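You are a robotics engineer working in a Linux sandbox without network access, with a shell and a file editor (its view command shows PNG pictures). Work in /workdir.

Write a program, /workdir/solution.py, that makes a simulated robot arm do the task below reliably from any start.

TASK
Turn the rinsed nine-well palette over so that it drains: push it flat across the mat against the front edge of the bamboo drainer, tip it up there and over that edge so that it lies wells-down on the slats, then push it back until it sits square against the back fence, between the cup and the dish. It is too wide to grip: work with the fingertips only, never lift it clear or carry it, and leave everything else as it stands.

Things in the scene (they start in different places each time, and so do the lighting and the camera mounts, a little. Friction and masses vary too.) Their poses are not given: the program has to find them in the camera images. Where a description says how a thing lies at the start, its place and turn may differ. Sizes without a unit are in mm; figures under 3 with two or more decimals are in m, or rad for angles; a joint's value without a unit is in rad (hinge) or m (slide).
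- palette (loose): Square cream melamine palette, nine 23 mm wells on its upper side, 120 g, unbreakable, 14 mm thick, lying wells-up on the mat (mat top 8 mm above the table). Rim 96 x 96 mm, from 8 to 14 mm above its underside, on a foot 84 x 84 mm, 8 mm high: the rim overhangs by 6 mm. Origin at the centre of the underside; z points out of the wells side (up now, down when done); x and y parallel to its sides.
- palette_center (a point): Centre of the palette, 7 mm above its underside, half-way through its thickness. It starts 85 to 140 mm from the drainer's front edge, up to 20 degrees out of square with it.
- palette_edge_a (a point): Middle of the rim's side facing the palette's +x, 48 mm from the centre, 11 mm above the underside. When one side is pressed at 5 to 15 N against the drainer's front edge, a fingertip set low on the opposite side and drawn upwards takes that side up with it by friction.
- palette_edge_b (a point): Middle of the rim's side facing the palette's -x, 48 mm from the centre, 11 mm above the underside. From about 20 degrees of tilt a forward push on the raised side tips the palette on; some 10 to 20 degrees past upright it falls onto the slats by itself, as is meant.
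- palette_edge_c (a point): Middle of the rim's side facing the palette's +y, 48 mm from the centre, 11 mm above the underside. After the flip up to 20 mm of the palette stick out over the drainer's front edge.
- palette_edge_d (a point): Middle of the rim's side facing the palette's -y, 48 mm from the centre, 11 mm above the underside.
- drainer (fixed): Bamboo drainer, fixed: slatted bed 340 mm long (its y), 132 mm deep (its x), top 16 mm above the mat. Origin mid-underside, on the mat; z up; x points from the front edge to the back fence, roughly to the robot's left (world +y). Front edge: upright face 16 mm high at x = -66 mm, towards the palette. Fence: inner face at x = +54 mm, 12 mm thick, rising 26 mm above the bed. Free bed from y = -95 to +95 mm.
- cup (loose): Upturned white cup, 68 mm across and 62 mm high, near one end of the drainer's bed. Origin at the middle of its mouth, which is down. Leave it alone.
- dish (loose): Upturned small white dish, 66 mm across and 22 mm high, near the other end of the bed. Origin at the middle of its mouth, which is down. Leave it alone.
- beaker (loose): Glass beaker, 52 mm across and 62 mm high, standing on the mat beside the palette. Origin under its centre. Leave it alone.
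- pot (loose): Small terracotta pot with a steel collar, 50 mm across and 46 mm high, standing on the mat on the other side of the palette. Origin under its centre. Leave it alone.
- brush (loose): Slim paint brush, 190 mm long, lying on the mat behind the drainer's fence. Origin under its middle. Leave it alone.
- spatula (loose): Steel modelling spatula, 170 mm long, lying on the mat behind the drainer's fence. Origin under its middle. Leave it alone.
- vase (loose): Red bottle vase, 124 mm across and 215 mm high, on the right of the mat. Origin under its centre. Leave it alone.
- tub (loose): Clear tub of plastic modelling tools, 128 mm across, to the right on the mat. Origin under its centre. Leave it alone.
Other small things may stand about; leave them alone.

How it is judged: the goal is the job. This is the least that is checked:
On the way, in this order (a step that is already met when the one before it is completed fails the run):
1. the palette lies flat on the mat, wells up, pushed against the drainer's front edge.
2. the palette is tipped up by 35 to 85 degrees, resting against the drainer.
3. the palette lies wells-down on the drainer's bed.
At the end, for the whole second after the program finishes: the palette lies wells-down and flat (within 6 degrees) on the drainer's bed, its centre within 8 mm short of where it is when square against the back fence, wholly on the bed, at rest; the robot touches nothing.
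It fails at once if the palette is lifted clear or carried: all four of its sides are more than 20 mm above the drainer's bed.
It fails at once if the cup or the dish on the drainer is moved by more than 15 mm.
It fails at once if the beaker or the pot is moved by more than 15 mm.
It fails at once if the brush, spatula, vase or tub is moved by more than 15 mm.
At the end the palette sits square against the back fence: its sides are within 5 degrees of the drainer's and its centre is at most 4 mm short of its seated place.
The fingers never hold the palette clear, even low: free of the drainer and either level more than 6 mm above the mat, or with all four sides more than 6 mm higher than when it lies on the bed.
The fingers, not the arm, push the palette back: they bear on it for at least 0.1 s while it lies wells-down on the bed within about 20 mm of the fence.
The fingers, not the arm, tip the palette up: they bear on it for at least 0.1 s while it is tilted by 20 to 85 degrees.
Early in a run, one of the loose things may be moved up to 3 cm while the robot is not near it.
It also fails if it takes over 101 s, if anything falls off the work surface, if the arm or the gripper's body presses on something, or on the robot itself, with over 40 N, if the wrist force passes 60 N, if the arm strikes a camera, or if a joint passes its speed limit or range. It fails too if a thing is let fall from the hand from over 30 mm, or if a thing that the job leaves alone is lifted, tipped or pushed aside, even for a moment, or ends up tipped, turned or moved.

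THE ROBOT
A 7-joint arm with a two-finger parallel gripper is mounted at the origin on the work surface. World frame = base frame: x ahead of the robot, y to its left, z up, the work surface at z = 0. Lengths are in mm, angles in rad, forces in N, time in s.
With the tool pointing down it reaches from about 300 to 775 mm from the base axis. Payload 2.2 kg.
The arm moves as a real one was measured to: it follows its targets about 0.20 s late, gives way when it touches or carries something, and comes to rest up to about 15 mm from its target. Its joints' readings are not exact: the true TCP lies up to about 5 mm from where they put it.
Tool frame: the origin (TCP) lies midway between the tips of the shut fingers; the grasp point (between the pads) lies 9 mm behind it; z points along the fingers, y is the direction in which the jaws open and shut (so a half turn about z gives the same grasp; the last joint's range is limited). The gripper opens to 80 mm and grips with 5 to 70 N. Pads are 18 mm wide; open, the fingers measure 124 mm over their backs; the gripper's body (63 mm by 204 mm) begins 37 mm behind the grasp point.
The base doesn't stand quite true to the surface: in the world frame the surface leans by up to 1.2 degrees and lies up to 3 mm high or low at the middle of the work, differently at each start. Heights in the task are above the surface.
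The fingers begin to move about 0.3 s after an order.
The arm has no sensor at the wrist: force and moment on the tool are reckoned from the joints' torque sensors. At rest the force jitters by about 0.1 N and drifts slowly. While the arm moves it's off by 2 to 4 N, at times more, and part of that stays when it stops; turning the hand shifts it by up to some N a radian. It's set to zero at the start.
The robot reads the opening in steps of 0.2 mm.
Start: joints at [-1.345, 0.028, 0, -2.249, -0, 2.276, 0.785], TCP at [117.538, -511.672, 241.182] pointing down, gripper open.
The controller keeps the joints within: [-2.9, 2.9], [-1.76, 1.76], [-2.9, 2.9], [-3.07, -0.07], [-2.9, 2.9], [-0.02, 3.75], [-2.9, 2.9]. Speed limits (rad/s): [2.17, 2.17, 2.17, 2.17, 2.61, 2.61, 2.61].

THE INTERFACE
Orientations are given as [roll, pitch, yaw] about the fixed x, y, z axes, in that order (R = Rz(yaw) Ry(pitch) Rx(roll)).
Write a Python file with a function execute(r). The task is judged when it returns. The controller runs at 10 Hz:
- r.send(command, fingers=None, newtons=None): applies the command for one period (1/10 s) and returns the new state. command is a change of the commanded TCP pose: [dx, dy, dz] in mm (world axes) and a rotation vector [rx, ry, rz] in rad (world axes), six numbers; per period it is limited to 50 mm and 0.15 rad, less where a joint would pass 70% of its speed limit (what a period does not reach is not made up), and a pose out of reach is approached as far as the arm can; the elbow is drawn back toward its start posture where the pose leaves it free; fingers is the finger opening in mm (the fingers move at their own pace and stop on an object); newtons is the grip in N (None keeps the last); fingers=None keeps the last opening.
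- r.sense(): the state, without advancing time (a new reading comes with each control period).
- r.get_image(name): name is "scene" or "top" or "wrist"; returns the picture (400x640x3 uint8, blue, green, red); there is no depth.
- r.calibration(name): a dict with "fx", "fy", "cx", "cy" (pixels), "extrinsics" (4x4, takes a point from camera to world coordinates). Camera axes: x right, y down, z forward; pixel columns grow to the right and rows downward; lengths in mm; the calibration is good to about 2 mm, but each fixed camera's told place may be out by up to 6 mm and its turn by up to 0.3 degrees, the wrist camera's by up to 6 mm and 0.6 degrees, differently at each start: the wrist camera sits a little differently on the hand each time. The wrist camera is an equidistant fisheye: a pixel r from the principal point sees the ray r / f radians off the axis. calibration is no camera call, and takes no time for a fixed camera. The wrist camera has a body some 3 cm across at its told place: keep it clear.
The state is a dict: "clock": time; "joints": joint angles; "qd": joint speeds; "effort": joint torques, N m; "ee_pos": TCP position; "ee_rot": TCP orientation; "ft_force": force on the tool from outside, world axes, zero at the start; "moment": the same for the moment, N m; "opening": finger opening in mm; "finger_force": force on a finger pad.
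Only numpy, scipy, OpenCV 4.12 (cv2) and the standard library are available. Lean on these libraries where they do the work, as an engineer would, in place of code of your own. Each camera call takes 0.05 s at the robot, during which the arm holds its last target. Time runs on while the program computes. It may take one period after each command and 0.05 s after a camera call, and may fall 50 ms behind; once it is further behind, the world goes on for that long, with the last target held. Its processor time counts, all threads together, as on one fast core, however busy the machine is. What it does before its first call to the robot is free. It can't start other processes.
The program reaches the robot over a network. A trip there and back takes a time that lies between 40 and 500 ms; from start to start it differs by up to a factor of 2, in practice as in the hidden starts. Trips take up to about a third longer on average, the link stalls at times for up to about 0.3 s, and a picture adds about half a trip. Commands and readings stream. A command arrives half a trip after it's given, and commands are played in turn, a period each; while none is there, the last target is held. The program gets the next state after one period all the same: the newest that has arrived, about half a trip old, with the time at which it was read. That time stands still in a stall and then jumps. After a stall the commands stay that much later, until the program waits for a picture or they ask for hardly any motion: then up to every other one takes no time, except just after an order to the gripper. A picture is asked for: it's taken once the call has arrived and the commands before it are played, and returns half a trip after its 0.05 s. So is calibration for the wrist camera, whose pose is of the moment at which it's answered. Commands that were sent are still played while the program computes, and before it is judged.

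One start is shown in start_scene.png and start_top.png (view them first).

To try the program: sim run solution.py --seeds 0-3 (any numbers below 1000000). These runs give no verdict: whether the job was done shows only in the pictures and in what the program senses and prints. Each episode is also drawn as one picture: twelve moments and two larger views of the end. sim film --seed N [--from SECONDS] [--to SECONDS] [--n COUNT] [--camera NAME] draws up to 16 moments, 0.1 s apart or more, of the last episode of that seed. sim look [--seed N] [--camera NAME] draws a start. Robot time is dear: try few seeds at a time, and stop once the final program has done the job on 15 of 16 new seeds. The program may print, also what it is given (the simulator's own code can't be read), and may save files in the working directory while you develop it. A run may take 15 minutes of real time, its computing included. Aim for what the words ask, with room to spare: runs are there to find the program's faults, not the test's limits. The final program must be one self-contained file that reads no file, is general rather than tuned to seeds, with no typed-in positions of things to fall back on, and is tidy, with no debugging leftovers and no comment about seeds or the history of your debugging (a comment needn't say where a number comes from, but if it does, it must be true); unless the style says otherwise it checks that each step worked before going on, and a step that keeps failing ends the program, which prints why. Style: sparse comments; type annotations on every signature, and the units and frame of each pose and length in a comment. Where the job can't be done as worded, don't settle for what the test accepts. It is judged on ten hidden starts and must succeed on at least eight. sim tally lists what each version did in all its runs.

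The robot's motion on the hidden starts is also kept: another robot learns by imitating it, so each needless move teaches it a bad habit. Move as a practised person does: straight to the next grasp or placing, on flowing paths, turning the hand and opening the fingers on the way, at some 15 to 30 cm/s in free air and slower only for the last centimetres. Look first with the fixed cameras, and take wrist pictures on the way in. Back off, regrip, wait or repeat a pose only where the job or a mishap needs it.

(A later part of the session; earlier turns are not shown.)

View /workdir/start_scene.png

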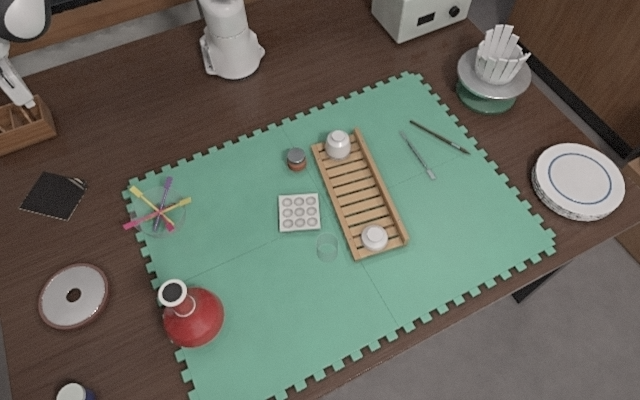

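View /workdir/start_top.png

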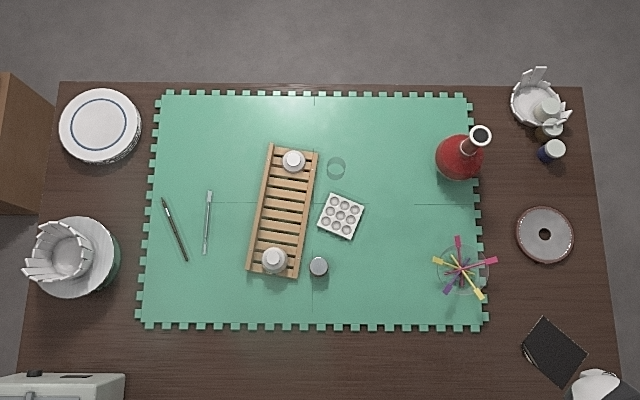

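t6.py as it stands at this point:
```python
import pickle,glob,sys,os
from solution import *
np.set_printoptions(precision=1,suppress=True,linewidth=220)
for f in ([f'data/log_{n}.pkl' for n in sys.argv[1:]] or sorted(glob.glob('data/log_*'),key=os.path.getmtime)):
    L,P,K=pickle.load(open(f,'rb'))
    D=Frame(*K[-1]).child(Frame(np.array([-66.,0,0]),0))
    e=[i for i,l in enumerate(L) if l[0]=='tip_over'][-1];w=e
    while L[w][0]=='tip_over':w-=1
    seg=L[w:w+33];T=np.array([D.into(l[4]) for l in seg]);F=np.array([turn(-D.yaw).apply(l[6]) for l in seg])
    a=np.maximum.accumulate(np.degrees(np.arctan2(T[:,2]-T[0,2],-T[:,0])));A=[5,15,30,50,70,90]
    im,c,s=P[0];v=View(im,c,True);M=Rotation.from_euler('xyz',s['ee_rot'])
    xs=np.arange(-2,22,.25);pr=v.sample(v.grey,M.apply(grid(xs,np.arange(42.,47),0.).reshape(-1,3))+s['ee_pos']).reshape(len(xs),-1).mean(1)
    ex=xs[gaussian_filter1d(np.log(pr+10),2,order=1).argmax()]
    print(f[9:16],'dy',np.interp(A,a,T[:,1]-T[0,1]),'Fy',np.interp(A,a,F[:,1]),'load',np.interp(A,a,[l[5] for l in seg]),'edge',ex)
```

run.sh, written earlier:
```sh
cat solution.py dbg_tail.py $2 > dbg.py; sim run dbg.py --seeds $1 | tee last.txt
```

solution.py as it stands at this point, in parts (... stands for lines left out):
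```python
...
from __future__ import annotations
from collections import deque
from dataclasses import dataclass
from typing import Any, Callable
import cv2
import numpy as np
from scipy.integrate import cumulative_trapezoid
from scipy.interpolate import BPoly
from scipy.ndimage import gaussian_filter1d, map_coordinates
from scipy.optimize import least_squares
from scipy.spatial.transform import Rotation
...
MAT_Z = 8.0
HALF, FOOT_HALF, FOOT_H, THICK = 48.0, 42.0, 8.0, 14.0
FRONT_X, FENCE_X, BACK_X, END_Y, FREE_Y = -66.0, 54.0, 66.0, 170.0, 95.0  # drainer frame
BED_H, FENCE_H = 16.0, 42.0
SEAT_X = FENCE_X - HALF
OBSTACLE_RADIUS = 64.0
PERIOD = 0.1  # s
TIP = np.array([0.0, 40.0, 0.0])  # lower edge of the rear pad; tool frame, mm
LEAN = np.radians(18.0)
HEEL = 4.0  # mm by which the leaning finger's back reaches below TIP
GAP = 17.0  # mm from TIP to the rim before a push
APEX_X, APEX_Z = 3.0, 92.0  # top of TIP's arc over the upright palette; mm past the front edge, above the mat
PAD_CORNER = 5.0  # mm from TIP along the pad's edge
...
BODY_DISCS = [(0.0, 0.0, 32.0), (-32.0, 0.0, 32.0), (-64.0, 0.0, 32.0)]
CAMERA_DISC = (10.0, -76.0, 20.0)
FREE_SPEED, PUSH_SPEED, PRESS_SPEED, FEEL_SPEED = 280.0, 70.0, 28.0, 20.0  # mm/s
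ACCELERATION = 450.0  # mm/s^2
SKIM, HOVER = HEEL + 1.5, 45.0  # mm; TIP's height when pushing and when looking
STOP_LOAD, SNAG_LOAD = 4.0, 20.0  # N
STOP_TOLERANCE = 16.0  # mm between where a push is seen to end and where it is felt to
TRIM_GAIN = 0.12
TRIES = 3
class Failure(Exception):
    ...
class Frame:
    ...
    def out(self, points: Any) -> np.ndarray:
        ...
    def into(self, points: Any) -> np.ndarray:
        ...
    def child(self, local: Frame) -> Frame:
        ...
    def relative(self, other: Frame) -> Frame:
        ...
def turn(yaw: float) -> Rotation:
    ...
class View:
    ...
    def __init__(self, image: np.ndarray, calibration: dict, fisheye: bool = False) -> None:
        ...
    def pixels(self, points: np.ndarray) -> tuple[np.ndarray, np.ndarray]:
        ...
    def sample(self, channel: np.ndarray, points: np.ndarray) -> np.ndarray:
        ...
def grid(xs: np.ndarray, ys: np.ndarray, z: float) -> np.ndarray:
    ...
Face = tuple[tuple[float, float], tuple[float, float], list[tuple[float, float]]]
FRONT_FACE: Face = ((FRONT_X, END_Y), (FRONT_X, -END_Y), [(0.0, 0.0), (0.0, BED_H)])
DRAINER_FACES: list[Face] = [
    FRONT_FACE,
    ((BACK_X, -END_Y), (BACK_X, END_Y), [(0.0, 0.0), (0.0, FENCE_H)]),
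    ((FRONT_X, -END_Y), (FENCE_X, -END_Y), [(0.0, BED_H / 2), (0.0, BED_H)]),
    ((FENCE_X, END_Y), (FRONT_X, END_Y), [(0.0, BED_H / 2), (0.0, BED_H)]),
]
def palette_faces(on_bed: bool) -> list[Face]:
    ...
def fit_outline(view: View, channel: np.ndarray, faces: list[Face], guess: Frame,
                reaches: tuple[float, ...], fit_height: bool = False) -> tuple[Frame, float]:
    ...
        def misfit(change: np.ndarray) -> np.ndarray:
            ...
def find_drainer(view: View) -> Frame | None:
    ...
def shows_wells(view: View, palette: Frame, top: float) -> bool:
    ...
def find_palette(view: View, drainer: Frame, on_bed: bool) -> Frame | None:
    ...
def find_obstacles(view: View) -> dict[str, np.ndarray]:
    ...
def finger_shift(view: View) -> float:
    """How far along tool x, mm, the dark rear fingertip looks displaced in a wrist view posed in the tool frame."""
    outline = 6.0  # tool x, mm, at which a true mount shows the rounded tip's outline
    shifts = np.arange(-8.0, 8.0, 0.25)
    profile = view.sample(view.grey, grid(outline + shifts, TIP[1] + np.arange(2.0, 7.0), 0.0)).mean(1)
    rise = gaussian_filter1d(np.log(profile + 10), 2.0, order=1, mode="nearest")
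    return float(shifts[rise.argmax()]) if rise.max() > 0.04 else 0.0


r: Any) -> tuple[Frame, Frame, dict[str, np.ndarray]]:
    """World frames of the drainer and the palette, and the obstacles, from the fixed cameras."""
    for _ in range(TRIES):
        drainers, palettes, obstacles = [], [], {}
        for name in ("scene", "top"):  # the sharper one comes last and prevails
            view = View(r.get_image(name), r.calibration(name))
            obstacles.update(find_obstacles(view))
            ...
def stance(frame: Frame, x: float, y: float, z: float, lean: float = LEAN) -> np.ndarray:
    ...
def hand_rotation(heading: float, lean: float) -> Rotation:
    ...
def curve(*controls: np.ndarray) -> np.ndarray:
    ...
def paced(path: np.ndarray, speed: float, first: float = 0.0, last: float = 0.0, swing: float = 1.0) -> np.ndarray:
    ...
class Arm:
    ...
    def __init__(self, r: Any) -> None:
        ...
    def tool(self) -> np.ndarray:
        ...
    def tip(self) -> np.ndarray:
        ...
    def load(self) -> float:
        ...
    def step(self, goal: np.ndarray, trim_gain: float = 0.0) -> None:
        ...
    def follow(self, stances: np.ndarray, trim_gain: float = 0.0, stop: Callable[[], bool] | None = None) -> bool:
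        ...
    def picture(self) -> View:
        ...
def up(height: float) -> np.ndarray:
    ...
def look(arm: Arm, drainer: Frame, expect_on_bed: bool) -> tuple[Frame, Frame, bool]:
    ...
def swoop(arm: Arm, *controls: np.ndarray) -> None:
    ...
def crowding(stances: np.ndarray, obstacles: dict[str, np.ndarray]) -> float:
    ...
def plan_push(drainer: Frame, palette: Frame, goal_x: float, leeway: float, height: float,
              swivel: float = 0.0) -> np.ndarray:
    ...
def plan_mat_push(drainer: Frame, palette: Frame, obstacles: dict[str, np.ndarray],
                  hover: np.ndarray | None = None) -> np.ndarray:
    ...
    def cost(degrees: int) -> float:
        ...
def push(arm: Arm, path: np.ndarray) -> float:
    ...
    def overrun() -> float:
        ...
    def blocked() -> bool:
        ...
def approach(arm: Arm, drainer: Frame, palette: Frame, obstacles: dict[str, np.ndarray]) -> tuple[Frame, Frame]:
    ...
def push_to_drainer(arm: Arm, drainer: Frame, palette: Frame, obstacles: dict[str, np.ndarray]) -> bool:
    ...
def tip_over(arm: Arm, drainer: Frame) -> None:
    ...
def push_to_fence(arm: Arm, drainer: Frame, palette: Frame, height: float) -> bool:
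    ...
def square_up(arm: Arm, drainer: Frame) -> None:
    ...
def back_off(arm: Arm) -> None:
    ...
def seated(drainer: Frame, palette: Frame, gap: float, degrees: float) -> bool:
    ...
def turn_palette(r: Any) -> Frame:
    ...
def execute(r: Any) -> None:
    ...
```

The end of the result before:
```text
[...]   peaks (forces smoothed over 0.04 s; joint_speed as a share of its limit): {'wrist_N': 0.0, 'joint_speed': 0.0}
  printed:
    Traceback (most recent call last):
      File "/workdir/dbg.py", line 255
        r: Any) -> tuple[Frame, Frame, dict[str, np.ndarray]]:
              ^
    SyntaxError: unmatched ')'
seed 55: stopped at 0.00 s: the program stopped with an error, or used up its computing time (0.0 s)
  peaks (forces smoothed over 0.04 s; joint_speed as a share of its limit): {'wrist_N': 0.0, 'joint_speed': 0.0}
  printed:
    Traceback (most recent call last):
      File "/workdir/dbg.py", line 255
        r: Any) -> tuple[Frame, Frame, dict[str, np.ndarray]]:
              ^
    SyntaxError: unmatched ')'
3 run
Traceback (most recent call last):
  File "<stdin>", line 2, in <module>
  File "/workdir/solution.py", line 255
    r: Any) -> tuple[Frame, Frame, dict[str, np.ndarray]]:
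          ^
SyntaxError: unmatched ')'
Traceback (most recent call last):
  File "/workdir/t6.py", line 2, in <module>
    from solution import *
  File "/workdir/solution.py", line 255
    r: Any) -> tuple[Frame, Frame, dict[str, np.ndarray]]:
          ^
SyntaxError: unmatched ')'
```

```bash
cd /workdir; sed -i 's/^r: Any) -> tuple\[Frame, Frame, dict/def survey(&/' solution.py
python3 - <<'E' && bash run.sh 24,5,55 && python3 t6.py $(awk '$1=="log"{print $2}' last.txt)
import pickle,glob
from solution import *
for f in glob.glob('/workdir/data/log_*'):
    im,c,s=pickle.load(open(f,'rb'))[1][0];T=np.eye(4);T[:3,:3]=Rotation.from_euler('xyz',s['ee_rot']).as_matrix();T[:3,3]=s['ee_pos']
    print(finger_shift(View(im,dict(c,extrinsics=np.linalg.inv(T)@c['extrinsics']),True)),end=' ')
E
```

```text
5.0 0.25 6.75 0.0 0.0 -1.25 0.0 -0.25 -0.5 -2.5 -3.5 0.0 6.25 0.0 -4.0 -4.25 seed 24: ran (17.61 s)
  peaks (forces smoothed over 0.04 s; joint_speed as a share of its limit): {'wrist_N': 9.64, 'joint_speed': 0.35}
  printed:
    survey D [632.7  55.7   8. ] 90.5 rel [-171.6    3.2] -16.8
    swivel -30 gap 18 unswivelled -6 {'vase': array([-203.,  -54.]), 'tub': array([-255.,  168.])}
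    look t=4.3 n=1 D [632.7  55.7   8. ] 90.5 rel [-172.3   -5.5] -16.1 False
    swivel -40 gap 15 unswivelled -9 {'vase': array([-205.,  -43.]), 'tub': array([-254.,  180.])}
    look t=12.7 n=2 D [641.5  61.2  11.5] 89.9 rel [-50.4  -8.5] 1.3 True
    look t=15.1 n=3 D [641.5  59.4  11.5] 90.0 rel [ 5.2 -3.1] 1.1 True
    look t=16.2 n=4 D [641.5  57.7  11.5] 90.5 rel [ 6.9 -4.7] 1.0 True
    The palette lies wells-down at the fence: -0.9 mm short, 1.0 degrees askew, -5 mm from the bed's middle.
    log 633_56
    max unexplained force {'swoop': 4.2, 'push_to_drainer': 3.1, 'push': 3.5}
seed 5: ran (19.17 s)
  peaks (forces smoothed over 0.04 s; joint_speed as a share of its limit): {'wrist_N': 12.51, 'joint_speed': 0.33}
  printed:
    survey D [635.4 149.    8. ] 83.7 rel [-201.3   -5.7] -18.2
    swivel 0 gap 28 unswivelled 28 {'vase': array([-256.,  -93.]), 'tub': array([-357.,   41.])}
    look t=4.8 n=1 D [635.4 149.    8. ] 83.7 rel [-199.2   -8.6] -17.9 False
    swivel 0 gap 28 unswivelled 28 {'vase': array([-259.,  -89.]), 'tub': array([-360.,   45.])}
    look t=13.2 n=2 D [638.9 154.   11.1] 83.5 rel [-48.4 -11.7] 0.7 True
    look t=16.5 n=3 D [638.7 152.3  11.1] 83.5 rel [  5.6 -12.7] 0.4 True
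    look t=17.8 n=4 D [638.6 151.4  11.1] 84.0 rel [  6.5 -14. ] 0.5 True
    The palette lies wells-down at the fence: -0.5 mm short, 0.5 degrees askew, -14 mm from the bed's middle.
    log 635_149
    max unexplained force {'swoop': 4.2, 'push_to_drainer': 3.8, 'push': 4.4}
seed 55: ran (17.42 s, 0.05 s of it while the program computed)
  peaks (forces smoothed over 0.04 s; joint_speed as a share of its limit): {'wrist_N': 10.84, 'joint_speed': 0.32}
  printed:
    survey D [654.2 126.8   8. ] 82.1 rel [-177.4   11.8] 18.0
    swivel 0 gap 28 unswivelled 28 {'vase': array([-291.,   41.]), 'tub': array([-254.,  220.])}
    look t=4.5 n=1 D [654.2 126.8   8. ] 82.1 rel [-175.7    1.2] 18.3 False
    swivel 0 gap 28 unswivelled 28 {'vase': array([-289.,   54.]), 'tub': array([-251.,  232.])}
    look t=11.8 n=2 D [665.6 131.5   9.8] 81.7 rel [-49.9  31.8] 1.4 True
    look t=14.8 n=3 D [665.3 129.2   9.8] 82.6 rel [ 4.9 28.8] 1.2 True
    look t=16.0 n=4 D [665.2 128.8   9.8] 83.1 rel [ 5.7 28. ] 1.3 True
    The palette lies wells-down at the fence: 0.3 mm short, 1.3 degrees askew, 28 mm from the bed's middle.
    log 654_127
    max unexplained force {'swoop': 5.0, 'push_to_drainer': 3.6, 'push': 2.9}
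seed 5 drawn, picture: /workdir/pics/film_43_5.png
seed 24 drawn, picture: /workdir/pics/film_43_24.png
seed 55 drawn, picture: /workdir/pics/film_43_55.png
3 run
633_56. dy [-0.7 -4.  -5.8 -4.8 -4.1 -3.6] Fy [ 2.8  2.6  2.5  2.7  0.2 -1.1] load [5.1 6.1 7.4 9.2 8.8 6.6] edge 6.0
635_149 dy [-1.5 -3.8 -4.  -5.4 -4.1 -1.4] Fy [ 2.8  2.7  3.   1.8 -3.6 -4.6] load [ 7.3  8.6  9.3 11.9  9.2  6. ] edge 6.0
654_127 dy [2.2 1.5 1.4 2.2 4.6 5.8] Fy [ 2.8  2.   1.   4.6  2.1 -0.7] load [5.  4.4 4.6 7.7 7.5 1.3] edge 6.0
```

```bash
cd /workdir; python3 - <<'E'
import pickle,glob
from solution import *
O=[]
for f in sorted(glob.glob('/workdir/data/log_*')):
    im,c,s=pickle.load(open(f,'rb'))[1][0];T=np.eye(4);T[:3,:3]=Rotation.from_euler('xyz',s['ee_rot']).as_matrix();T[:3,3]=s['ee_pos']
    v=View(im,dict(c,extrinsics=np.linalg.inv(T)@c['extrinsics']),True);sh=np.arange(-8,8,.25)
    g=grid(6+sh,40+np.arange(2.,7),0.);p=v.sample(v.grey,g).mean(1);r=gaussian_filter1d(np.log(p+10),2,order=1,mode='nearest')
    print(f[-11:],sh[r.argmax()],r.max().round(3),p[::8].round())
    b=cv2.resize(im,None,fx=3,fy=3,interpolation=cv2.INTER_CUBIC)
    for k,col in((0,(255,0,0)),(-1,(255,0,0)),(r.argmax(),(0,0,255))):
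        for rr,cc in zip(*v.pixels(g[k])):cv2.circle(b,(int(cc*3+1),int(rr*3+1)),2,col,-1)
    O.append(b[780:1110,1150:1450])
O+=[O[0]*0]*(18-len(O));cv2.imwrite('pics/t.png',np.vstack([np.hstack(O[i:i+6]) for i in(0,6,12)]))
E
```

View /workdir/pics/t.png

```text
524_184.pkl 5.0 0.184 [ 73.  71.  68.  59.  53.  52.  46. 159.]
524_215.pkl -3.0 0.003 [169. 167. 161. 164. 161. 159. 156. 154.]
543_134.pkl -4.5 0.003 [146. 144. 146. 145. 146. 145. 145. 144.]
543_215.pkl -4.0 0.149 [ 75.  68. 106. 155. 154. 153. 154. 154.]
564_149.pkl -0.75 0.012 [92. 89. 85. 84. 91. 93. 92. 94.]
565_235.pkl -2.5 0.277 [ 31.  28.  19. 122. 139. 140. 140. 143.]
_569_20.pkl -3.5 0.11 [ 86.  72.  60. 114. 109. 105. 104. 102.]
581_157.pkl 0.25 0.108 [ 67.  57.  53.  57.  70. 117. 123. 131.]
604_246.pkl -0.25 0.151 [ 56.  50.  52.  48. 110. 128. 130. 129.]
614_249.pkl -2.25 0.004 [148. 148. 148. 151. 151. 153. 152. 152.]
_620_33.pkl -5.75 0.027 [128. 133. 156. 158. 156. 162. 171. 176.]
624_147.pkl -0.5 0.045 [80. 77. 73. 67. 84. 89. 97. 95.]
_633_56.pkl 0.0 0.204 [ 20.  21.  23.  23.  47. 112. 129. 140.]
635_149.pkl 0.0 0.132 [ 72.  89.  75.  63.  93. 144. 144. 142.]
636_193.pkl -1.25 0.22 [ 46.  47.  46.  37. 165. 161. 142. 158.]
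_645_50.pkl -4.25 0.233 [ 25.  29.  80. 128. 124. 118. 116. 114.]
654_127.pkl 0.0 0.15 [ 80.  82.  63.  55.  94. 145. 143. 131.]
```

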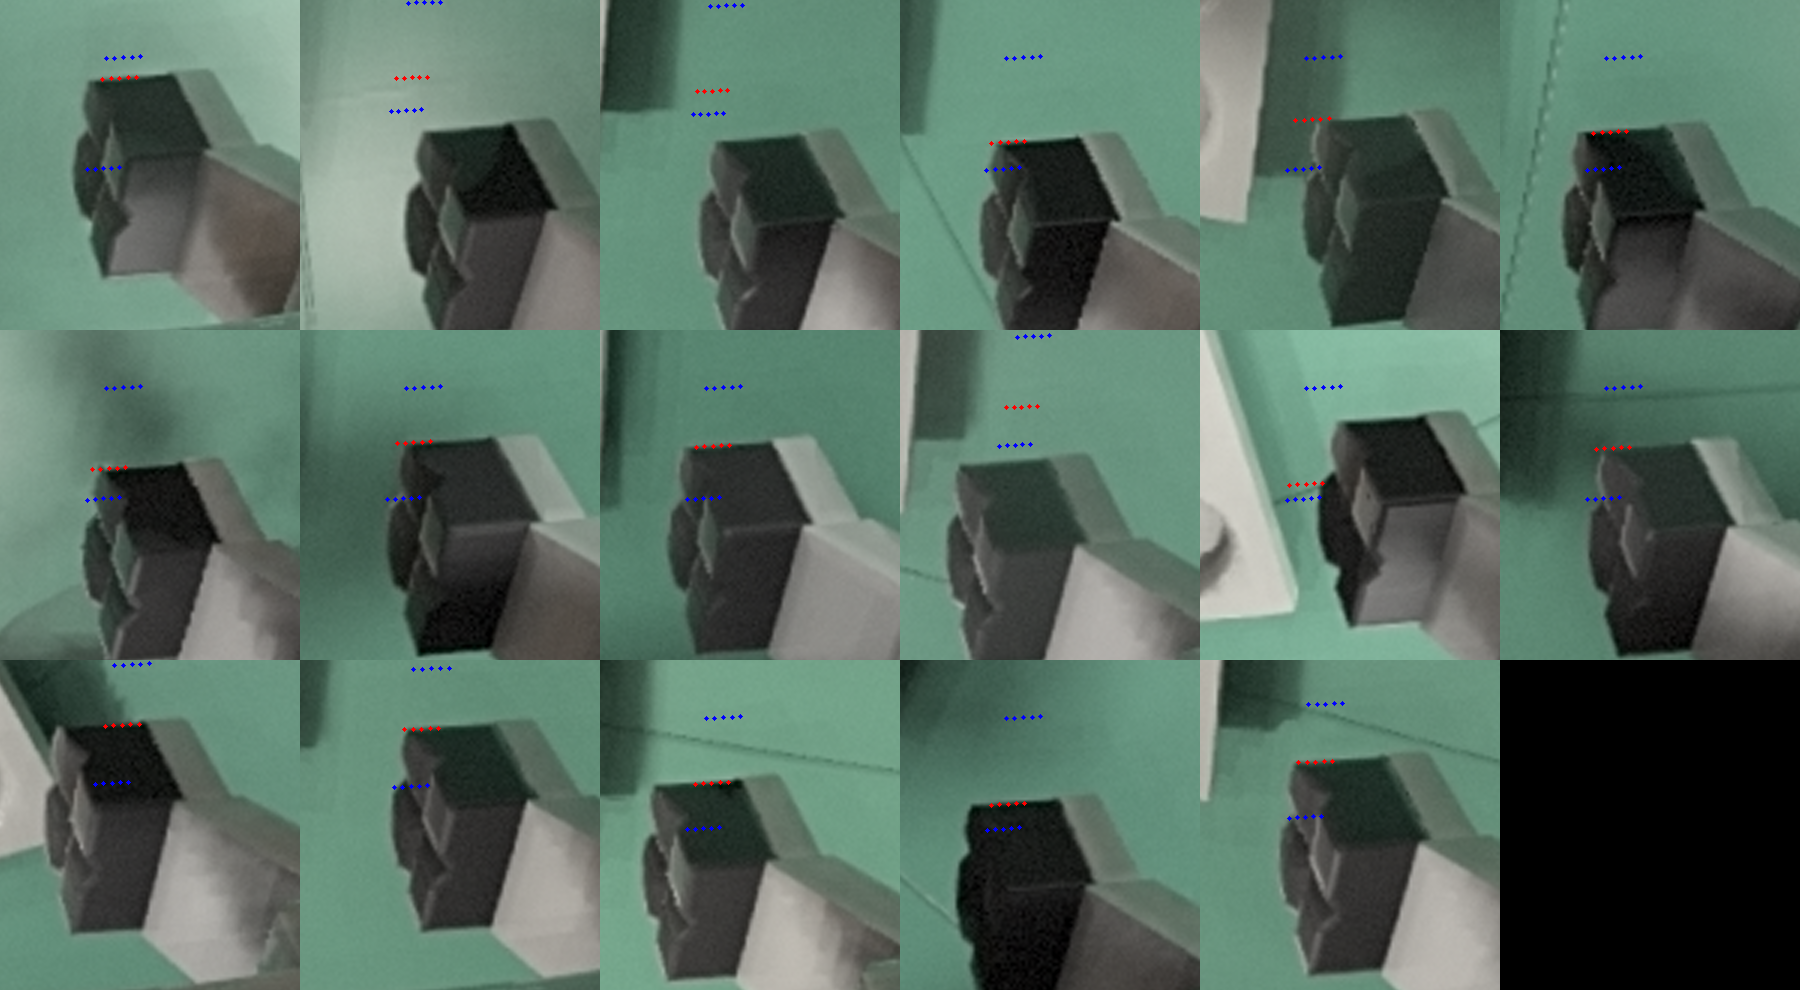

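```bash
cd /workdir; sed -i 's/TIP\[1\] + np.arange(2.0, 7.0)/TIP[1] + np.arange(3.0, 15.0)/' solution.py; python3 - <<'E'
import pickle,glob
from solution import *
for f in sorted(glob.glob('/workdir/data/log_*')):
    im,c,s=pickle.load(open(f,'rb'))[1][0];T=np.eye(4);T[:3,:3]=Rotation.from_euler('xyz',s['ee_rot']).as_matrix();T[:3,3]=s['ee_pos']
    print(finger_shift(View(im,dict(c,extrinsics=np.linalg.inv(T)@c['extrinsics']),True)),end=' ')
E
cat solution.py
```

```text
5.0 0.0 0.0 -4.0 -1.0 -2.5 -3.75 0.25 -0.25 0.0 3.0 -0.75 0.25 0.0 -1.0 -4.0 0.0 """Turn the palette over onto the drainer and seat it against the fence.

The hand stays open, its jaws in line with the push, and leans back: the pad of the rear finger does
all the work while the front finger passes above, and the wide body keeps clear of the things alongside.
"""
from __future__ import annotations

from collections import deque
from dataclasses import dataclass
from typing import Any, Callable

import cv2
import numpy as np
from scipy.integrate import cumulative_trapezoid
from scipy.interpolate import BPoly
from scipy.ndimage import gaussian_filter1d, map_coordinates
from scipy.optimize import least_squares
from scipy.spatial.transform import Rotation

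cv2.setNumThreads(1)

# Sizes in mm; heights are above the mat, except MAT_Z (world).
MAT_Z = 8.0
HALF, FOOT_HALF, FOOT_H, THICK = 48.0, 42.0, 8.0, 14.0
FRONT_X, FENCE_X, BACK_X, END_Y, FREE_Y = -66.0, 54.0, 66.0, 170.0, 95.0  # drainer frame
BED_H, FENCE_H = 16.0, 42.0
SEAT_X = FENCE_X - HALF
OBSTACLE_RADIUS = 64.0

PERIOD = 0.1  # s
TIP = np.array([0.0, 40.0, 0.0])  # lower edge of the rear pad; tool frame, mm
LEAN = np.radians(18.0)
HEEL = 4.0  # mm by which the leaning finger's back reaches below TIP
GAP = 17.0  # mm from TIP to the rim before a push
APEX_X, APEX_Z = 3.0, 92.0  # top of TIP's arc over the upright palette; mm past the front edge, above the mat
PAD_CORNER = 5.0  # mm from TIP along the pad's edge
# The rear of the gripper's body and the camera seen from above: (ahead of TIP, left of TIP, radius), mm.
BODY_DISCS = [(0.0, 0.0, 32.0), (-32.0, 0.0, 32.0), (-64.0, 0.0, 32.0)]
CAMERA_DISC = (10.0, -76.0, 20.0)
FREE_SPEED, PUSH_SPEED, PRESS_SPEED, FEEL_SPEED = 280.0, 70.0, 28.0, 20.0  # mm/s
ACCELERATION = 450.0  # mm/s^2
SKIM, HOVER = HEEL + 1.5, 45.0  # mm; TIP's height when pushing and when looking
STOP_LOAD, SNAG_LOAD = 4.0, 20.0  # N
STOP_TOLERANCE = 16.0  # mm between where a push is seen to end and where it is felt to
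TRIM_GAIN = 0.12
TRIES = 3


class Failure(Exception):
    """A step cannot be done; the message says why."""


@dataclass
class Frame:
    """An upright frame: origin (mm) and yaw (rad) in its parent frame."""

    origin: np.ndarray
    yaw: float

    def out(self, points: Any) -> np.ndarray:
        """Points (..., 3), mm, from this frame to the parent."""
        return np.asarray(points, float) @ turn(self.yaw).as_matrix().T + self.origin

    def into(self, points: Any) -> np.ndarray:
        """Points (..., 3), mm, from the parent to this frame."""
        return (np.asarray(points, float) - self.origin) @ turn(self.yaw).as_matrix()

    def child(self, local: Frame) -> Frame:
        return Frame(self.out(local.origin), self.yaw + local.yaw)

    def relative(self, other: Frame) -> Frame:
        return Frame(self.into(other.origin), other.yaw - self.yaw)


def turn(yaw: float) -> Rotation:
    """Rotation by yaw (rad) about z."""
    return Rotation.from_rotvec([0.0, 0.0, yaw])


class View:
    """One picture with its calibration."""

    def __init__(self, image: np.ndarray, calibration: dict, fisheye: bool = False) -> None:
        self.image, self.cal, self.fisheye = image, calibration, fisheye
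        self.pose = np.asarray(calibration["extrinsics"], float)  # camera to world, mm
        blue, green, red = cv2.split(image.astype(np.float32))
        self.grey = green
        self.wood = (red - green) / (red + green + 20)
        self.white = np.minimum(red, blue) / (np.maximum(red, green) + 8)

    def pixels(self, points: np.ndarray) -> tuple[np.ndarray, np.ndarray]:
        """Rows and columns of world points (..., 3), mm."""
        x, y, z = np.moveaxis((points - self.pose[:3, 3]) @ self.pose[:3, :3], -1, 0)
        radius = np.hypot(x, y) + 1e-9
        scale = np.arctan2(radius, z) / radius if self.fisheye else 1 / z
        return self.cal["fy"] * y * scale + self.cal["cy"], self.cal["fx"] * x * scale + self.cal["cx"]

    def sample(self, channel: np.ndarray, points: np.ndarray) -> np.ndarray:
        """The channel at world points (..., 3), mm; NaN outside the picture."""
        return map_coordinates(channel, self.pixels(points), order=1, cval=np.nan)


def grid(xs: np.ndarray, ys: np.ndarray, z: float) -> np.ndarray:
    """Level grid of points (len(xs), len(ys), 3), mm, in the frame of its arguments."""
    return np.stack(np.broadcast_arrays(xs[:, None], ys[None, :], z), -1)


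# One side of a body: its two ends (x, y), anticlockwise, and its edges as (inset, z); mm, body frame.
Face = tuple[tuple[float, float], tuple[float, float], list[tuple[float, float]]]

FRONT_FACE: Face = ((FRONT_X, END_Y), (FRONT_X, -END_Y), [(0.0, 0.0), (0.0, BED_H)])
DRAINER_FACES: list[Face] = [
    FRONT_FACE,
    ((BACK_X, -END_Y), (BACK_X, END_Y), [(0.0, 0.0), (0.0, FENCE_H)]),
    ((FRONT_X, -END_Y), (FENCE_X, -END_Y), [(0.0, BED_H / 2), (0.0, BED_H)]),
    ((FENCE_X, END_Y), (FRONT_X, END_Y), [(0.0, BED_H / 2), (0.0, BED_H)]),
]


def palette_faces(on_bed: bool) -> list[Face]:
    """The palette's sides when it lies wells-down on the bed, or wells-up on the mat."""
    corners = [(-HALF, -HALF), (HALF, -HALF), (HALF, HALF), (-HALF, HALF)]
    if on_bed:
        edges = [(0.0, BED_H), (0.0, BED_H + THICK - FOOT_H), (HALF - FOOT_HALF, BED_H + THICK)]
    else:
        edges = [(0.0, FOOT_H), (0.0, THICK)]
    return [(corners[i - 1], corners[i], edges) for i in range(4)]


def fit_outline(view: View, channel: np.ndarray, faces: list[Face], guess: Frame,
                reaches: tuple[float, ...], fit_height: bool = False) -> tuple[Frame, float]:
    """Snap a body's outline to where the channel drops, searching ever shorter reaches (mm).

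    Returns the body's world frame and the share of its outline that was found.
    """
    faintest, tolerance = (0.003, 1.2) if view.fisheye else (0.001, 2.5)  # drop per sample, mm
    frame, share = guess, 0.0
    for reach in reaches:
        eye = frame.into(view.pose[:3, 3])
        points, normals = [], []
        for start, end, edges in faces:
            along = np.subtract(end, start)
            normal = np.array([along[1], -along[0], 0.0]) / np.linalg.norm(along)
            outside = (eye[:2] - start) @ normal[:2]
            inset, z = min(edges, key=lambda edge: (outside + edge[0]) / (eye[2] - edge[1]))  # outermost as seen
            for t in np.linspace(0.1, 0.9, int(np.linalg.norm(along) / 5)):
                points.append(np.r_[start + t * along, z] - inset * normal)
                normals.append(normal)
        points, normals = np.array(points), np.array(normals)
        offsets = np.arange(-reach, reach, 0.25)
        profiles = view.sample(channel, frame.out(points[:, None] + offsets[:, None] * normals[:, None]))
        drop = -gaussian_filter1d(profiles, 5.0, axis=1, order=1, mode="nearest")
        seen = np.isfinite(drop).all(1) & (np.nan_to_num(drop).max(1) > faintest)
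        if seen.mean() < 0.25:
            return frame, 0.0
        points, normals = points[seen], normals[seen]
        rays = points + offsets[drop[seen].argmax(1), None] * normals - eye

        def misfit(change: np.ndarray) -> np.ndarray:
            lift = change[3] if fit_height else 0.0
            hits = eye + rays * ((points[:, 2] + lift - eye[2]) / rays[:, 2])[:, None]
            local = Frame(np.array([change[0], change[1], lift]), change[2] / 100).into(hits)
            return np.r_[((local - points) * normals).sum(1), 0.02 * change]

        fit = least_squares(misfit, np.zeros(4), loss="cauchy", f_scale=reach / 6, xtol=1e-3, ftol=1e-3)
        frame = frame.child(Frame(fit.x[[0, 1, 3]], fit.x[2] / 100))
        share = float((np.abs(fit.fun[:-4]) < tolerance).sum() / len(seen))
    return frame, share


def find_drainer(view: View) -> Frame | None:
    """The drainer's world frame in a fixed camera's picture."""
    cell = 4.0  # mm
    plane = grid(np.arange(200, 950, cell), np.arange(-350, 550, cell), MAT_Z + BED_H)  # world, mm
    bamboo = (view.sample(view.wood, plane) > 0.03) & (view.sample(view.grey, plane) > 75)
    bamboo = cv2.morphologyEx(bamboo.astype(np.uint8), cv2.MORPH_CLOSE, np.ones((5, 5), np.uint8))
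    for contour in cv2.findContours(bamboo, cv2.RETR_LIST, cv2.CHAIN_APPROX_SIMPLE)[0]:
        corners = cv2.boxPoints(cv2.minAreaRect(contour))[:, ::-1] * cell + plane[0, 0, :2]
        short, long = sorted(np.diff(corners[:3], axis=0), key=np.linalg.norm)
        if abs(np.linalg.norm(long) - 2 * END_Y) > 40 or abs(np.linalg.norm(short) - 2 * BACK_X) > 30:
            continue
        short = short * np.sign(short[1])
        guess = Frame(np.array([*corners.mean(0), MAT_Z]), float(np.arctan2(short[1], short[0])))
        frame, share = fit_outline(view, view.wood, DRAINER_FACES, guess, (18.0, 6.0))
        if share > 0.5:
            return frame
    return None


def shows_wells(view: View, palette: Frame, top: float) -> bool:
    """Whether the palette's upper side, top mm above the mat, is textured rather than plain."""
    ticks = np.arange(-34.0, 35.0)  # palette frame, mm
    shade = np.log(view.sample(view.grey, palette.out(grid(ticks, ticks, top))) + 10)
    return bool(np.nanmedian(np.abs(shade - cv2.GaussianBlur(shade, (0, 0), 3))) > 0.018)


def find_palette(view: View, drainer: Frame, on_bed: bool) -> Frame | None:
    """The world frame, at mat level, of the palette lying on the mat or on the bed."""
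    cell, span = 2.5, 24  # mm, cells from the template's middle to its border
    xs = np.arange(-125, 85, cell) if on_bed else np.arange(-315, -35, cell)  # drainer frame, mm
    top = THICK + (BED_H if on_bed else 0.0)
    plane = grid(xs, np.arange(-140, 141, cell), top - THICK / 2)
    picture = view.sample(view.white, drainer.out(plane))
    picture[np.isnan(picture)] = np.nanmean(picture)
    ticks = np.arange(-span, span + 1) * cell
    best, guess = 0.3, None
    for yaw in np.radians(np.arange(-42, 45, 6)):
        square = np.abs(Frame(np.zeros(3), yaw).into(grid(ticks, ticks, 0.0))).max(-1) < HALF
        _, score, _, (col, row) = cv2.minMaxLoc(cv2.matchTemplate(picture, square.astype(np.float32), cv2.TM_CCOEFF_NORMED))
        if score > best:
            best, guess = score, Frame(plane[row + span, col + span] * [1, 1, 0], float(yaw))
    if guess is None:
        return None
    frame, share = fit_outline(view, view.white, palette_faces(on_bed), drainer.child(guess), (15.0, 6.0, 4.0),
                               fit_height=view.fisheye)
    if share < 0.5 or abs(frame.origin[2] - drainer.origin[2]) > 25.0:
        return None
    if view.fisheye and shows_wells(view, frame, top) == on_bed:
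        return None
    return frame


def find_obstacles(view: View) -> dict[str, np.ndarray]:
    """World (x, y), mm, of the vase and the tub, which may stand close behind the hand."""
    cell = 4.0  # mm
    hue, saturation, value = cv2.split(cv2.cvtColor(view.image, cv2.COLOR_BGR2HSV))
    red = ((hue < 6) | (hue > 172)) & (saturation > 95) & (value > 40)
    tools = (((hue > 120) & (hue < 174)) | ((hue > 22) & (hue < 42))) & (saturation > 45) & (value > 60)
    found = {}
    for name, mask, height in (("vase", red, 60.0), ("tub", tools, 65.0)):
        plane = grid(np.arange(200, 850, cell), np.arange(-560, -100, cell), MAT_Z + height)  # world, mm
        blobs = (view.sample(mask.astype(np.float32), plane) > 0.4).astype(np.uint8)
        if name == "vase":
            blobs = cv2.morphologyEx(blobs, cv2.MORPH_CLOSE, np.ones((3, 3), np.uint8))
            blobs = cv2.morphologyEx(blobs, cv2.MORPH_OPEN, np.ones((7, 7), np.uint8))
        else:
            blobs = cv2.morphologyEx(cv2.medianBlur(blobs, 3), cv2.MORPH_DILATE, np.ones((7, 7), np.uint8))
        contours = cv2.findContours(blobs, cv2.RETR_EXTERNAL, cv2.CHAIN_APPROX_SIMPLE)[0]
        if contours:
            (col, row), radius = cv2.minEnclosingCircle(max(contours, key=cv2.contourArea))
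            if radius * cell > 0.7 * OBSTACLE_RADIUS:
                found[name] = plane[0, 0, :2] + cell * np.array([row, col])
    return found


def finger_shift(view: View) -> float:
    """How far along tool x, mm, the dark rear fingertip looks displaced in a wrist view posed in the tool frame."""
    outline = 6.0  # tool x, mm, at which a true mount shows the rounded tip's outline
    shifts = np.arange(-8.0, 8.0, 0.25)
    profile = view.sample(view.grey, grid(outline + shifts, TIP[1] + np.arange(3.0, 15.0), 0.0)).mean(1)
    rise = gaussian_filter1d(np.log(profile + 10), 2.0, order=1, mode="nearest")
    return float(shifts[rise.argmax()]) if rise.max() > 0.04 else 0.0


def survey(r: Any) -> tuple[Frame, Frame, dict[str, np.ndarray]]:
    """World frames of the drainer and the palette, and the obstacles, from the fixed cameras."""
    for _ in range(TRIES):
        drainers, palettes, obstacles = [], [], {}
        for name in ("scene", "top"):  # the sharper one comes last and prevails
            view = View(r.get_image(name), r.calibration(name))
            obstacles.update(find_obstacles(view))
            if drainer := find_drainer(view):
                drainers.append(drainer)
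                if palette := find_palette(view, drainer, on_bed=False):
                    palettes.append(drainer.relative(palette))
        if palettes:
            drainer = Frame(np.mean([d.origin for d in drainers], 0), float(np.mean([d.yaw for d in drainers])))
            return drainer, drainer.child(palettes[-1]), obstacles
    raise Failure("the fixed cameras do not show the drainer with the palette in front of it")


# A stance is [x, y, z, heading, lean]: TIP in the world (mm), world yaw of the push and backward lean (rad).
def stance(frame: Frame, x: float, y: float, z: float, lean: float = LEAN) -> np.ndarray:
    """The stance that pushes along a frame's x axis from a point in that frame, mm."""
    return np.array([*frame.out([x, y, z]), frame.yaw, lean])


def hand_rotation(heading: float, lean: float) -> Rotation:
    """Tool-to-world rotation for a stance's angles, rad."""
    return Rotation.from_euler("xyz", [np.pi + lean, 0.0, heading - np.pi / 2])


def curve(*controls: np.ndarray) -> np.ndarray:
    """Stances along the Bezier curve with these control stances."""
    return BPoly(np.array(controls)[:, None], [0, 1])(np.linspace(0, 1, 200))


def paced(path: np.ndarray, speed: float, first: float = 0.0, last: float = 0.0, swing: float = 1.0) -> np.ndarray:
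    """One row per period along a path of stances: top, first and last speed in mm/s, top turning rate in rad/s."""
    steps = np.diff(path, axis=0)
    steps = np.maximum(np.linalg.norm(steps[:, :3], axis=1), np.abs(steps[:, 3]) * speed / swing)
    length = np.r_[0, np.cumsum(steps)]
    marks = np.linspace(0, length[-1], 500)
    squares = np.minimum(first**2 + 2 * ACCELERATION * marks, last**2 + 2 * ACCELERATION * marks[::-1])
    speeds = np.minimum(speed, np.sqrt(squares))
    times = np.r_[0, np.cumsum(2 * np.diff(marks) / (speeds[1:] + speeds[:-1]))]
< truncated lines 297-338 >
...0)
        rotation = hand_rotation(*goal[3:5])
        position = goal[:3] + self.trim - rotation.apply(TIP)
        change = np.r_[position - self.sent_position, (rotation * self.sent_rotation.inv()).as_rotvec()]
        self.state = self.r.send(change)
        self.sent_position, self.sent_rotation, self.stance = position, rotation, goal[:5]
        self.trail.append(goal[:3])

    def follow(self, stances: np.ndarray, trim_gain: float = 0.0, stop: Callable[[], bool] | None = None) -> bool:
        """Play one stance per period; True if the stop condition ended the move."""
        for goal in stances:
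            self.step(goal, trim_gain)
            if stop and stop():
                return True
        return False

    def picture(self) -> View:
        """A wrist picture; the first one also corrects the camera's mount."""
        image = self.r.get_image("wrist")
        self.state = self.r.sense()
        if not self.mount_checked:
            self.mount[0, 3] -= finger_shift(View(image, {**self.lens, "extrinsics": self.mount}, fisheye=True))
            self.mount_checked = True
        return View(image, {**self.lens, "extrinsics": self.tool() @ self.mount}, fisheye=True)


def up(height: float) -> np.ndarray:
    """Change of stance that raises it by a height, mm."""
    return np.array([0.0, 0.0, height, 0.0, 0.0])


def look(arm: Arm, drainer: Frame, expect_on_bed: bool) -> tuple[Frame, Frame, bool]:
    """World frames of drainer and palette from the wrist camera, and whether the palette is on the bed."""
    for _ in range(TRIES):
        view = arm.picture()
        for on_bed in (expect_on_bed, not expect_on_bed):
            if not (palette := find_palette(view, drainer, on_bed)):
                continue
            seen = Frame(np.r_[drainer.origin[:2], palette.origin[2]], drainer.yaw)
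            if on_bed:
                seen, _ = fit_outline(view, view.wood, [FRONT_FACE], seen, (18.0, 5.0))
            seen.origin[2] = palette.origin[2] = drainer.origin[2]
            return seen, palette, on_bed
    raise Failure("the palette is not seen lying flat, on the mat or on the bed")


def swoop(arm: Arm, *controls: np.ndarray) -> None:
    """Curve past these control stances to the last, ending slowly and straight down for a steady picture."""
    *via, hover = controls
    above, sink = hover + up(12.0), 50.0  # mm/s
    arm.follow(paced(curve(arm.stance, *via, above), FREE_SPEED, last=sink))
    arm.follow(paced(curve(above, hover), sink, first=sink))


def crowding(stances: np.ndarray, obstacles: dict[str, np.ndarray]) -> float:
    """By how much, mm, the hand at its closest falls short of a comfortable distance from the obstacles."""
    worst = 0.0
    for name, centre in obstacles.items():
        parts = BODY_DISCS + [CAMERA_DISC] if name == "vase" else BODY_DISCS  # the camera passes above the tub
        for x, y, radius in parts:
            spots = stances[:, :3] + Rotation.from_euler("z", stances[:, 3:4]).apply([x, y, 0.0])
            gap = np.linalg.norm(spots[:, :2] - centre, axis=1).min() - radius - OBSTACLE_RADIUS
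            worst = max(worst, 28.0 - gap)
    return worst


def plan_push(drainer: Frame, palette: Frame, goal_x: float, leeway: float, height: float,
              swivel: float = 0.0) -> np.ndarray:
    """Stances, from just behind the palette, that bring it square to goal_x (drainer frame, mm).

    TIP runs at a height (mm) above the mat and steers the palette to within leeway (mm) of the bed's middle.
    The hand starts turned by swivel (rad) from the line of the push and straightens on the way.
    """
    axle = 37.0  # mm ahead of its centre, the point about which the pushed palette swings
    start = drainer.relative(palette)
    x, y, _ = start.origin
    travel = max(goal_x - x, 3.0)
    done = np.linspace(0, travel, 30)
    yaws = start.yaw * np.clip(1 - done / min(0.95 * travel, 65.0), 0, 1) ** 1.3
    ys = y + axle * (np.sin(start.yaw) - np.sin(yaws)) + cumulative_trapezoid(np.tan(yaws), done, initial=0)
    # Steer gently, unless the palette would end up near the cup or the dish.
    drift = max((np.clip((np.clip(ys[-1], -bound, bound) - ys[-1]) / max(travel, 30.0), -slope, slope)
                 for bound, slope in ((leeway, 0.15), (FREE_Y - HALF - 14.0, 0.4))), key=abs)
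    centres = np.column_stack([x + done, ys + drift * done, np.full_like(done, height)])
    contacts = centres + Rotation.from_euler("z", yaws[:, None]).apply([-HALF, -HALF * drift, 0.0])
    headings = yaws + swivel * (1 - done / travel)
    # A swivelled pad touches with its corner.
    tips = contacts + Rotation.from_euler("z", headings[:, None]).apply([0.0, PAD_CORNER * np.sign(swivel), 0.0])
    path = np.column_stack([drainer.out(tips), drainer.yaw + headings, np.full_like(done, LEAN)])
    return np.vstack([path[0] - np.r_[turn(palette.yaw).apply([GAP, 0.0, 0.0]), 0.0, 0.0], path])


def plan_mat_push(drainer: Frame, palette: Frame, obstacles: dict[str, np.ndarray],
                  hover: np.ndarray | None = None) -> np.ndarray:
    """Stances for the push to the front edge, with the hand swivelled only as far as the obstacles demand.

    If the hand is already at a hover stance, the way from there counts too.
    """
    plans = {degrees: plan_push(drainer, palette, FRONT_X - HALF, 18.0, SKIM, np.radians(degrees))
             for degrees in range(-70, 71, 10)}

    def cost(degrees: int) -> float:
        path = plans[degrees]
        if hover is not None:
            path = np.vstack([np.linspace(hover, path[0], 6)[1:], path])
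        return crowding(path, obstacles) + 0.15 * abs(degrees)

    return plans[min(plans, key=cost)]


def push(arm: Arm, path: np.ndarray) -> float:
    """Push along a path of stances and on, up to a stop; returns how far past the path's end that was, mm."""
    end = Frame(path[-1, :3], path[-1, 3])
    # Pressing makes the soft arm bear down too, so the target rises a little beyond the end.
    beyond = np.array([path[-1], stance(end, 45.0, 0.0, 4.0)])
    stances = np.vstack([paced(path, PUSH_SPEED, FEEL_SPEED, PRESS_SPEED, swing=0.5),
                         paced(beyond, PRESS_SPEED, PRESS_SPEED)])
    loads: deque[float] = deque([0.0], maxlen=2)

    def overrun() -> float:
        return float(end.into(arm.tip())[0])

    def blocked() -> bool:
        loads.append(arm.load())
        return min(loads) > (STOP_LOAD if overrun() > -STOP_TOLERANCE else SNAG_LOAD)

    return overrun() if arm.follow(stances, TRIM_GAIN, blocked) else np.inf


def approach(arm: Arm, drainer: Frame, palette: Frame, obstacles: dict[str, np.ndarray]) -> tuple[Frame, Frame]:
    """Swing in over the tub and round the vase to hover behind the palette; returns both world frames from there."""
    hover = plan_mat_push(drainer, palette, obstacles)[0] + up(HOVER - SKIM)
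    ahead = np.r_[turn(drainer.yaw).apply([1.0, 0.0, 0.0]), 0.0, 0.0]
    routes = {bow: (hover + up(190.0) + bow * ahead, hover + up(110.0) + bow / 2 * ahead, hover)
              for bow in (0.0, 60.0, 120.0, 200.0)}  # mm
    tall = {name: centre for name, centre in obstacles.items() if name == "vase"}
    swoop(arm, *routes[min(routes, key=lambda bow: crowding(curve(arm.stance, *routes[bow]), tall) + 0.02 * bow)])
    _, close, _ = look(arm, drainer, expect_on_bed=False)
    shift = drainer.into(close.origin) - drainer.into(palette.origin)
    if np.linalg.norm(shift) < 12.0:  # the cameras disagree, rather than the palette having moved
        drainer = drainer.child(Frame(shift * [0.5, 1.0, 0.0], 0.0))
    return drainer, close


def push_to_drainer(arm: Arm, drainer: Frame, palette: Frame, obstacles: dict[str, np.ndarray]) -> bool:
    """Feel for the mat behind the palette, which sets the drainer frame's height, and push to the front edge."""
    path = plan_mat_push(drainer, palette, obstacles, arm.stance)
    low = path[0] + up(4.5)
    descent = np.vstack([paced(curve(arm.stance, low + up(25.0), low + up(15.0), low), FREE_SPEED, last=FEEL_SPEED),
                         paced(curve(low, low + up(-30.0)), FEEL_SPEED, FEEL_SPEED)])
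    touched = arm.follow(descent, TRIM_GAIN, lambda: arm.load() > 0.5)
    mat_z = arm.tip()[2] - HEEL
    if not touched or abs(mat_z - MAT_Z) > 12.0:
        print("The fingertip did not find the mat behind the palette.")
        return False
    drainer.origin[2] = mat_z
    path[:, 2] = mat_z + SKIM
    if abs(push(arm, path)) > STOP_TOLERANCE:
        print("The palette did not stop at the drainer's front edge.")
        return False
    return True


def tip_over(arm: Arm, drainer: Frame) -> None:
    """Draw the pressed side up and over, bearing towards the pivot so that the tip stays under the rim.

    The top of the arc sets the drainer frame's height more exactly than the distant mat did.
    """
    span = 2 * HALF - 1.0  # mm from TIP to the drainer's face
    x, y = drainer.into(arm.tip())[0], drainer.into(arm.stance[:3])[1]
    edge = drainer.child(Frame(np.array([x + span, y, 0.0]), 0.0))
    rows = []  # stance, world direction of the squeeze, wanted load (N)
    for degrees in np.arange(0.0, 117.0):
        cos, sin = np.cos(np.radians(degrees)), np.sin(np.radians(degrees))
        reach = np.interp(degrees, [20, 55], [span, HALF + FOOT_HALF])
        depth = np.interp(degrees, [40, 75], [THICK - SKIM, THICK - FOOT_H])
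        if degrees <= 90:  # the leading rim slides down the drainer's face
            pivot_z = max(THICK * cos - (HALF - FOOT_HALF) * sin, (THICK - FOOT_H) * cos)
        else:  # the wells side rolls over its top edge
            pivot_z, reach = BED_H, reach - BED_H
        lean = np.interp(degrees, [55, 110], [LEAN, LEAN / 3])
        aside = np.interp(degrees, [10, 45, 90, 116], [0.0, 4.0, 4.0, 0.0])  # mm; the rising arm strays outwards
        goal = stance(edge, -reach * cos - depth * sin, aside, pivot_z + reach * sin - depth * cos, lean)
        # The arm is stiffer downwards than sideways, and the last degrees let the palette go.
        easing = np.interp(degrees, [0, 25, 60, 95, 116], [1.0, 0.7, 0.45, 0.35, 0.0])
        inward = easing * turn(edge.yaw).apply([cos, 0.0, -sin])
        rows.append([*goal, *inward, np.interp(degrees, [15, 50, 115], [9.0, 7.0, 4.0])])
    squeeze = float(edge.into(arm.stance[:3])[0] + span)  # mm by which the target lies inside the arc
    lane, steer = edge.into(arm.tip())[1], 0.0  # mm; straying sideways would roll the palette onto a corner
    rises = []  # mm by which TIP runs above its expected arc
    for row in paced(np.array(rows), PUSH_SPEED):
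        squeeze = np.clip(squeeze + 0.2 * (row[8] - arm.load()), -5.0, 22.0)
        arm.step(row[:5] + np.r_[squeeze * row[5:8] + turn(edge.yaw).apply([0.0, steer, 0.0]), 0.0, 0.0])
        x, y, z = edge.into(arm.tip())
        steer = np.clip(steer + 0.15 * (lane - y), -10.0, 10.0)
        if x > -35.0 and arm.load() > 0.8:
            rises.append(z - np.sqrt(APEX_Z**2 - (x - APEX_X) ** 2))
    if rises:
        drainer.origin[2] += np.clip(np.median(rises), -7.0, 7.0)
    hover = stance(edge, -BED_H - GAP - 3.0, 0.0, BED_H + HOVER)
    release = stance(Frame(arm.stance[:3], edge.yaw), 6.0, 0.0, 28.0, arm.stance[4])
    swoop(arm, release, hover + up(60.0), hover)


def push_to_fence(arm: Arm, drainer: Frame, palette: Frame, height: float) -> bool:
    """Drop in behind the overturned palette, TIP at a height (mm) above the mat, and slide it up to a stop."""
    path = plan_push(drainer, palette, SEAT_X, 25.0, height)
    behind, near = path[0], (path[0] + path[1]) / 2
    arm.follow(paced(curve(arm.stance, behind + up(10.0), behind, near), PUSH_SPEED, last=FEEL_SPEED), TRIM_GAIN)
    return bool(np.isfinite(push(arm, np.vstack([near, path[1:]]))))


def square_up(arm: Arm, drainer: Frame) -> None:
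    """While still pressing, swing a palette that has jammed askew about its corner on the fence."""
    for _ in range(TRIES):
        drainer, palette, _ = look(arm, drainer, expect_on_bed=True)
        slipped_over = palette.into(arm.tip())[0] > 8.0 - FOOT_HALF
        if slipped_over or seated(drainer, palette, 2.5, 2.3):
            return
        local = drainer.relative(palette)
        here = Frame(arm.tip(), drainer.yaw)
        sense = np.sign(local.yaw) if abs(local.yaw) > np.radians(1.5) else 0.0
        enough = max(2 * HALF * abs(local.yaw) - 7.0, 1.0)  # mm; the late arm goes on for the rest
        # Joint friction takes up much of a sideways command, so slide until the fingertip has followed.
        ahead = np.clip(SEAT_X - local.origin[0], 0.0, 8.0)
        goal = stance(Frame(arm.stance[:3], drainer.yaw), ahead, 40.0 * sense, 0.0)
        arm.follow(paced(curve(arm.stance, goal), FEEL_SPEED), stop=lambda: sense * here.into(arm.tip())[1] > enough)
        arm.follow(np.array([arm.stance] * 2))


def back_off(arm: Arm) -> None:
    """Leave backwards before rising, so that the pad does not drag the palette up."""
    here = Frame(arm.tip(), arm.stance[3])
    back = stance(here, -GAP, 0.0, 0.0)
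    arm.follow(paced(curve(arm.stance, back, back, stance(here, -GAP - 5.0, 0.0, HOVER)), FREE_SPEED))


def seated(drainer: Frame, palette: Frame, gap: float, degrees: float) -> bool:
    """Whether the palette is within a gap (mm) of its seat and square to within so many degrees."""
    local = drainer.relative(palette)
    return SEAT_X - local.origin[0] < gap and abs(np.degrees(local.yaw)) < degrees


def turn_palette(r: Any) -> Frame:
    """Do the job; returns the palette's last pose in the drainer frame."""
    arm = Arm(r)
    drainer, palette, obstacles = survey(r)
    drainer, palette = approach(arm, drainer, palette, obstacles)

    for _ in range(TRIES):
        pressed = push_to_drainer(arm, drainer, palette, obstacles)
        if pressed:
            tip_over(arm, drainer)
        else:
            back_off(arm)
        drainer, palette, on_bed = look(arm, drainer, expect_on_bed=pressed)
        if on_bed:
            break
    else:
        raise Failure("the palette would not tip over onto the bed")

    for attempt in range(TRIES):
        height = BED_H + 8.0 - 2.0 * attempt  # mm above the mat; lower each time, in case the tip passed over
        try:
            if push_to_fence(arm, drainer, palette, height):
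                square_up(arm, drainer)
        finally:
            back_off(arm)
        drainer, palette, on_bed = look(arm, drainer, expect_on_bed=True)
        if seated(drainer, palette, 3.0, 3.0):
            return drainer.relative(palette)
    raise Failure("the palette would not sit square against the fence")


def execute(r: Any) -> None:
    try:
        end = turn_palette(r)
    except Failure as failure:
        print(f"Stopped: {failure}.")
    else:
        print(f"The palette lies wells-down at the fence: {SEAT_X - end.origin[0]:.1f} mm short, "
              f"{np.degrees(end.yaw):.1f} degrees askew, {end.origin[1]:.0f} mm from the bed's middle.")
```

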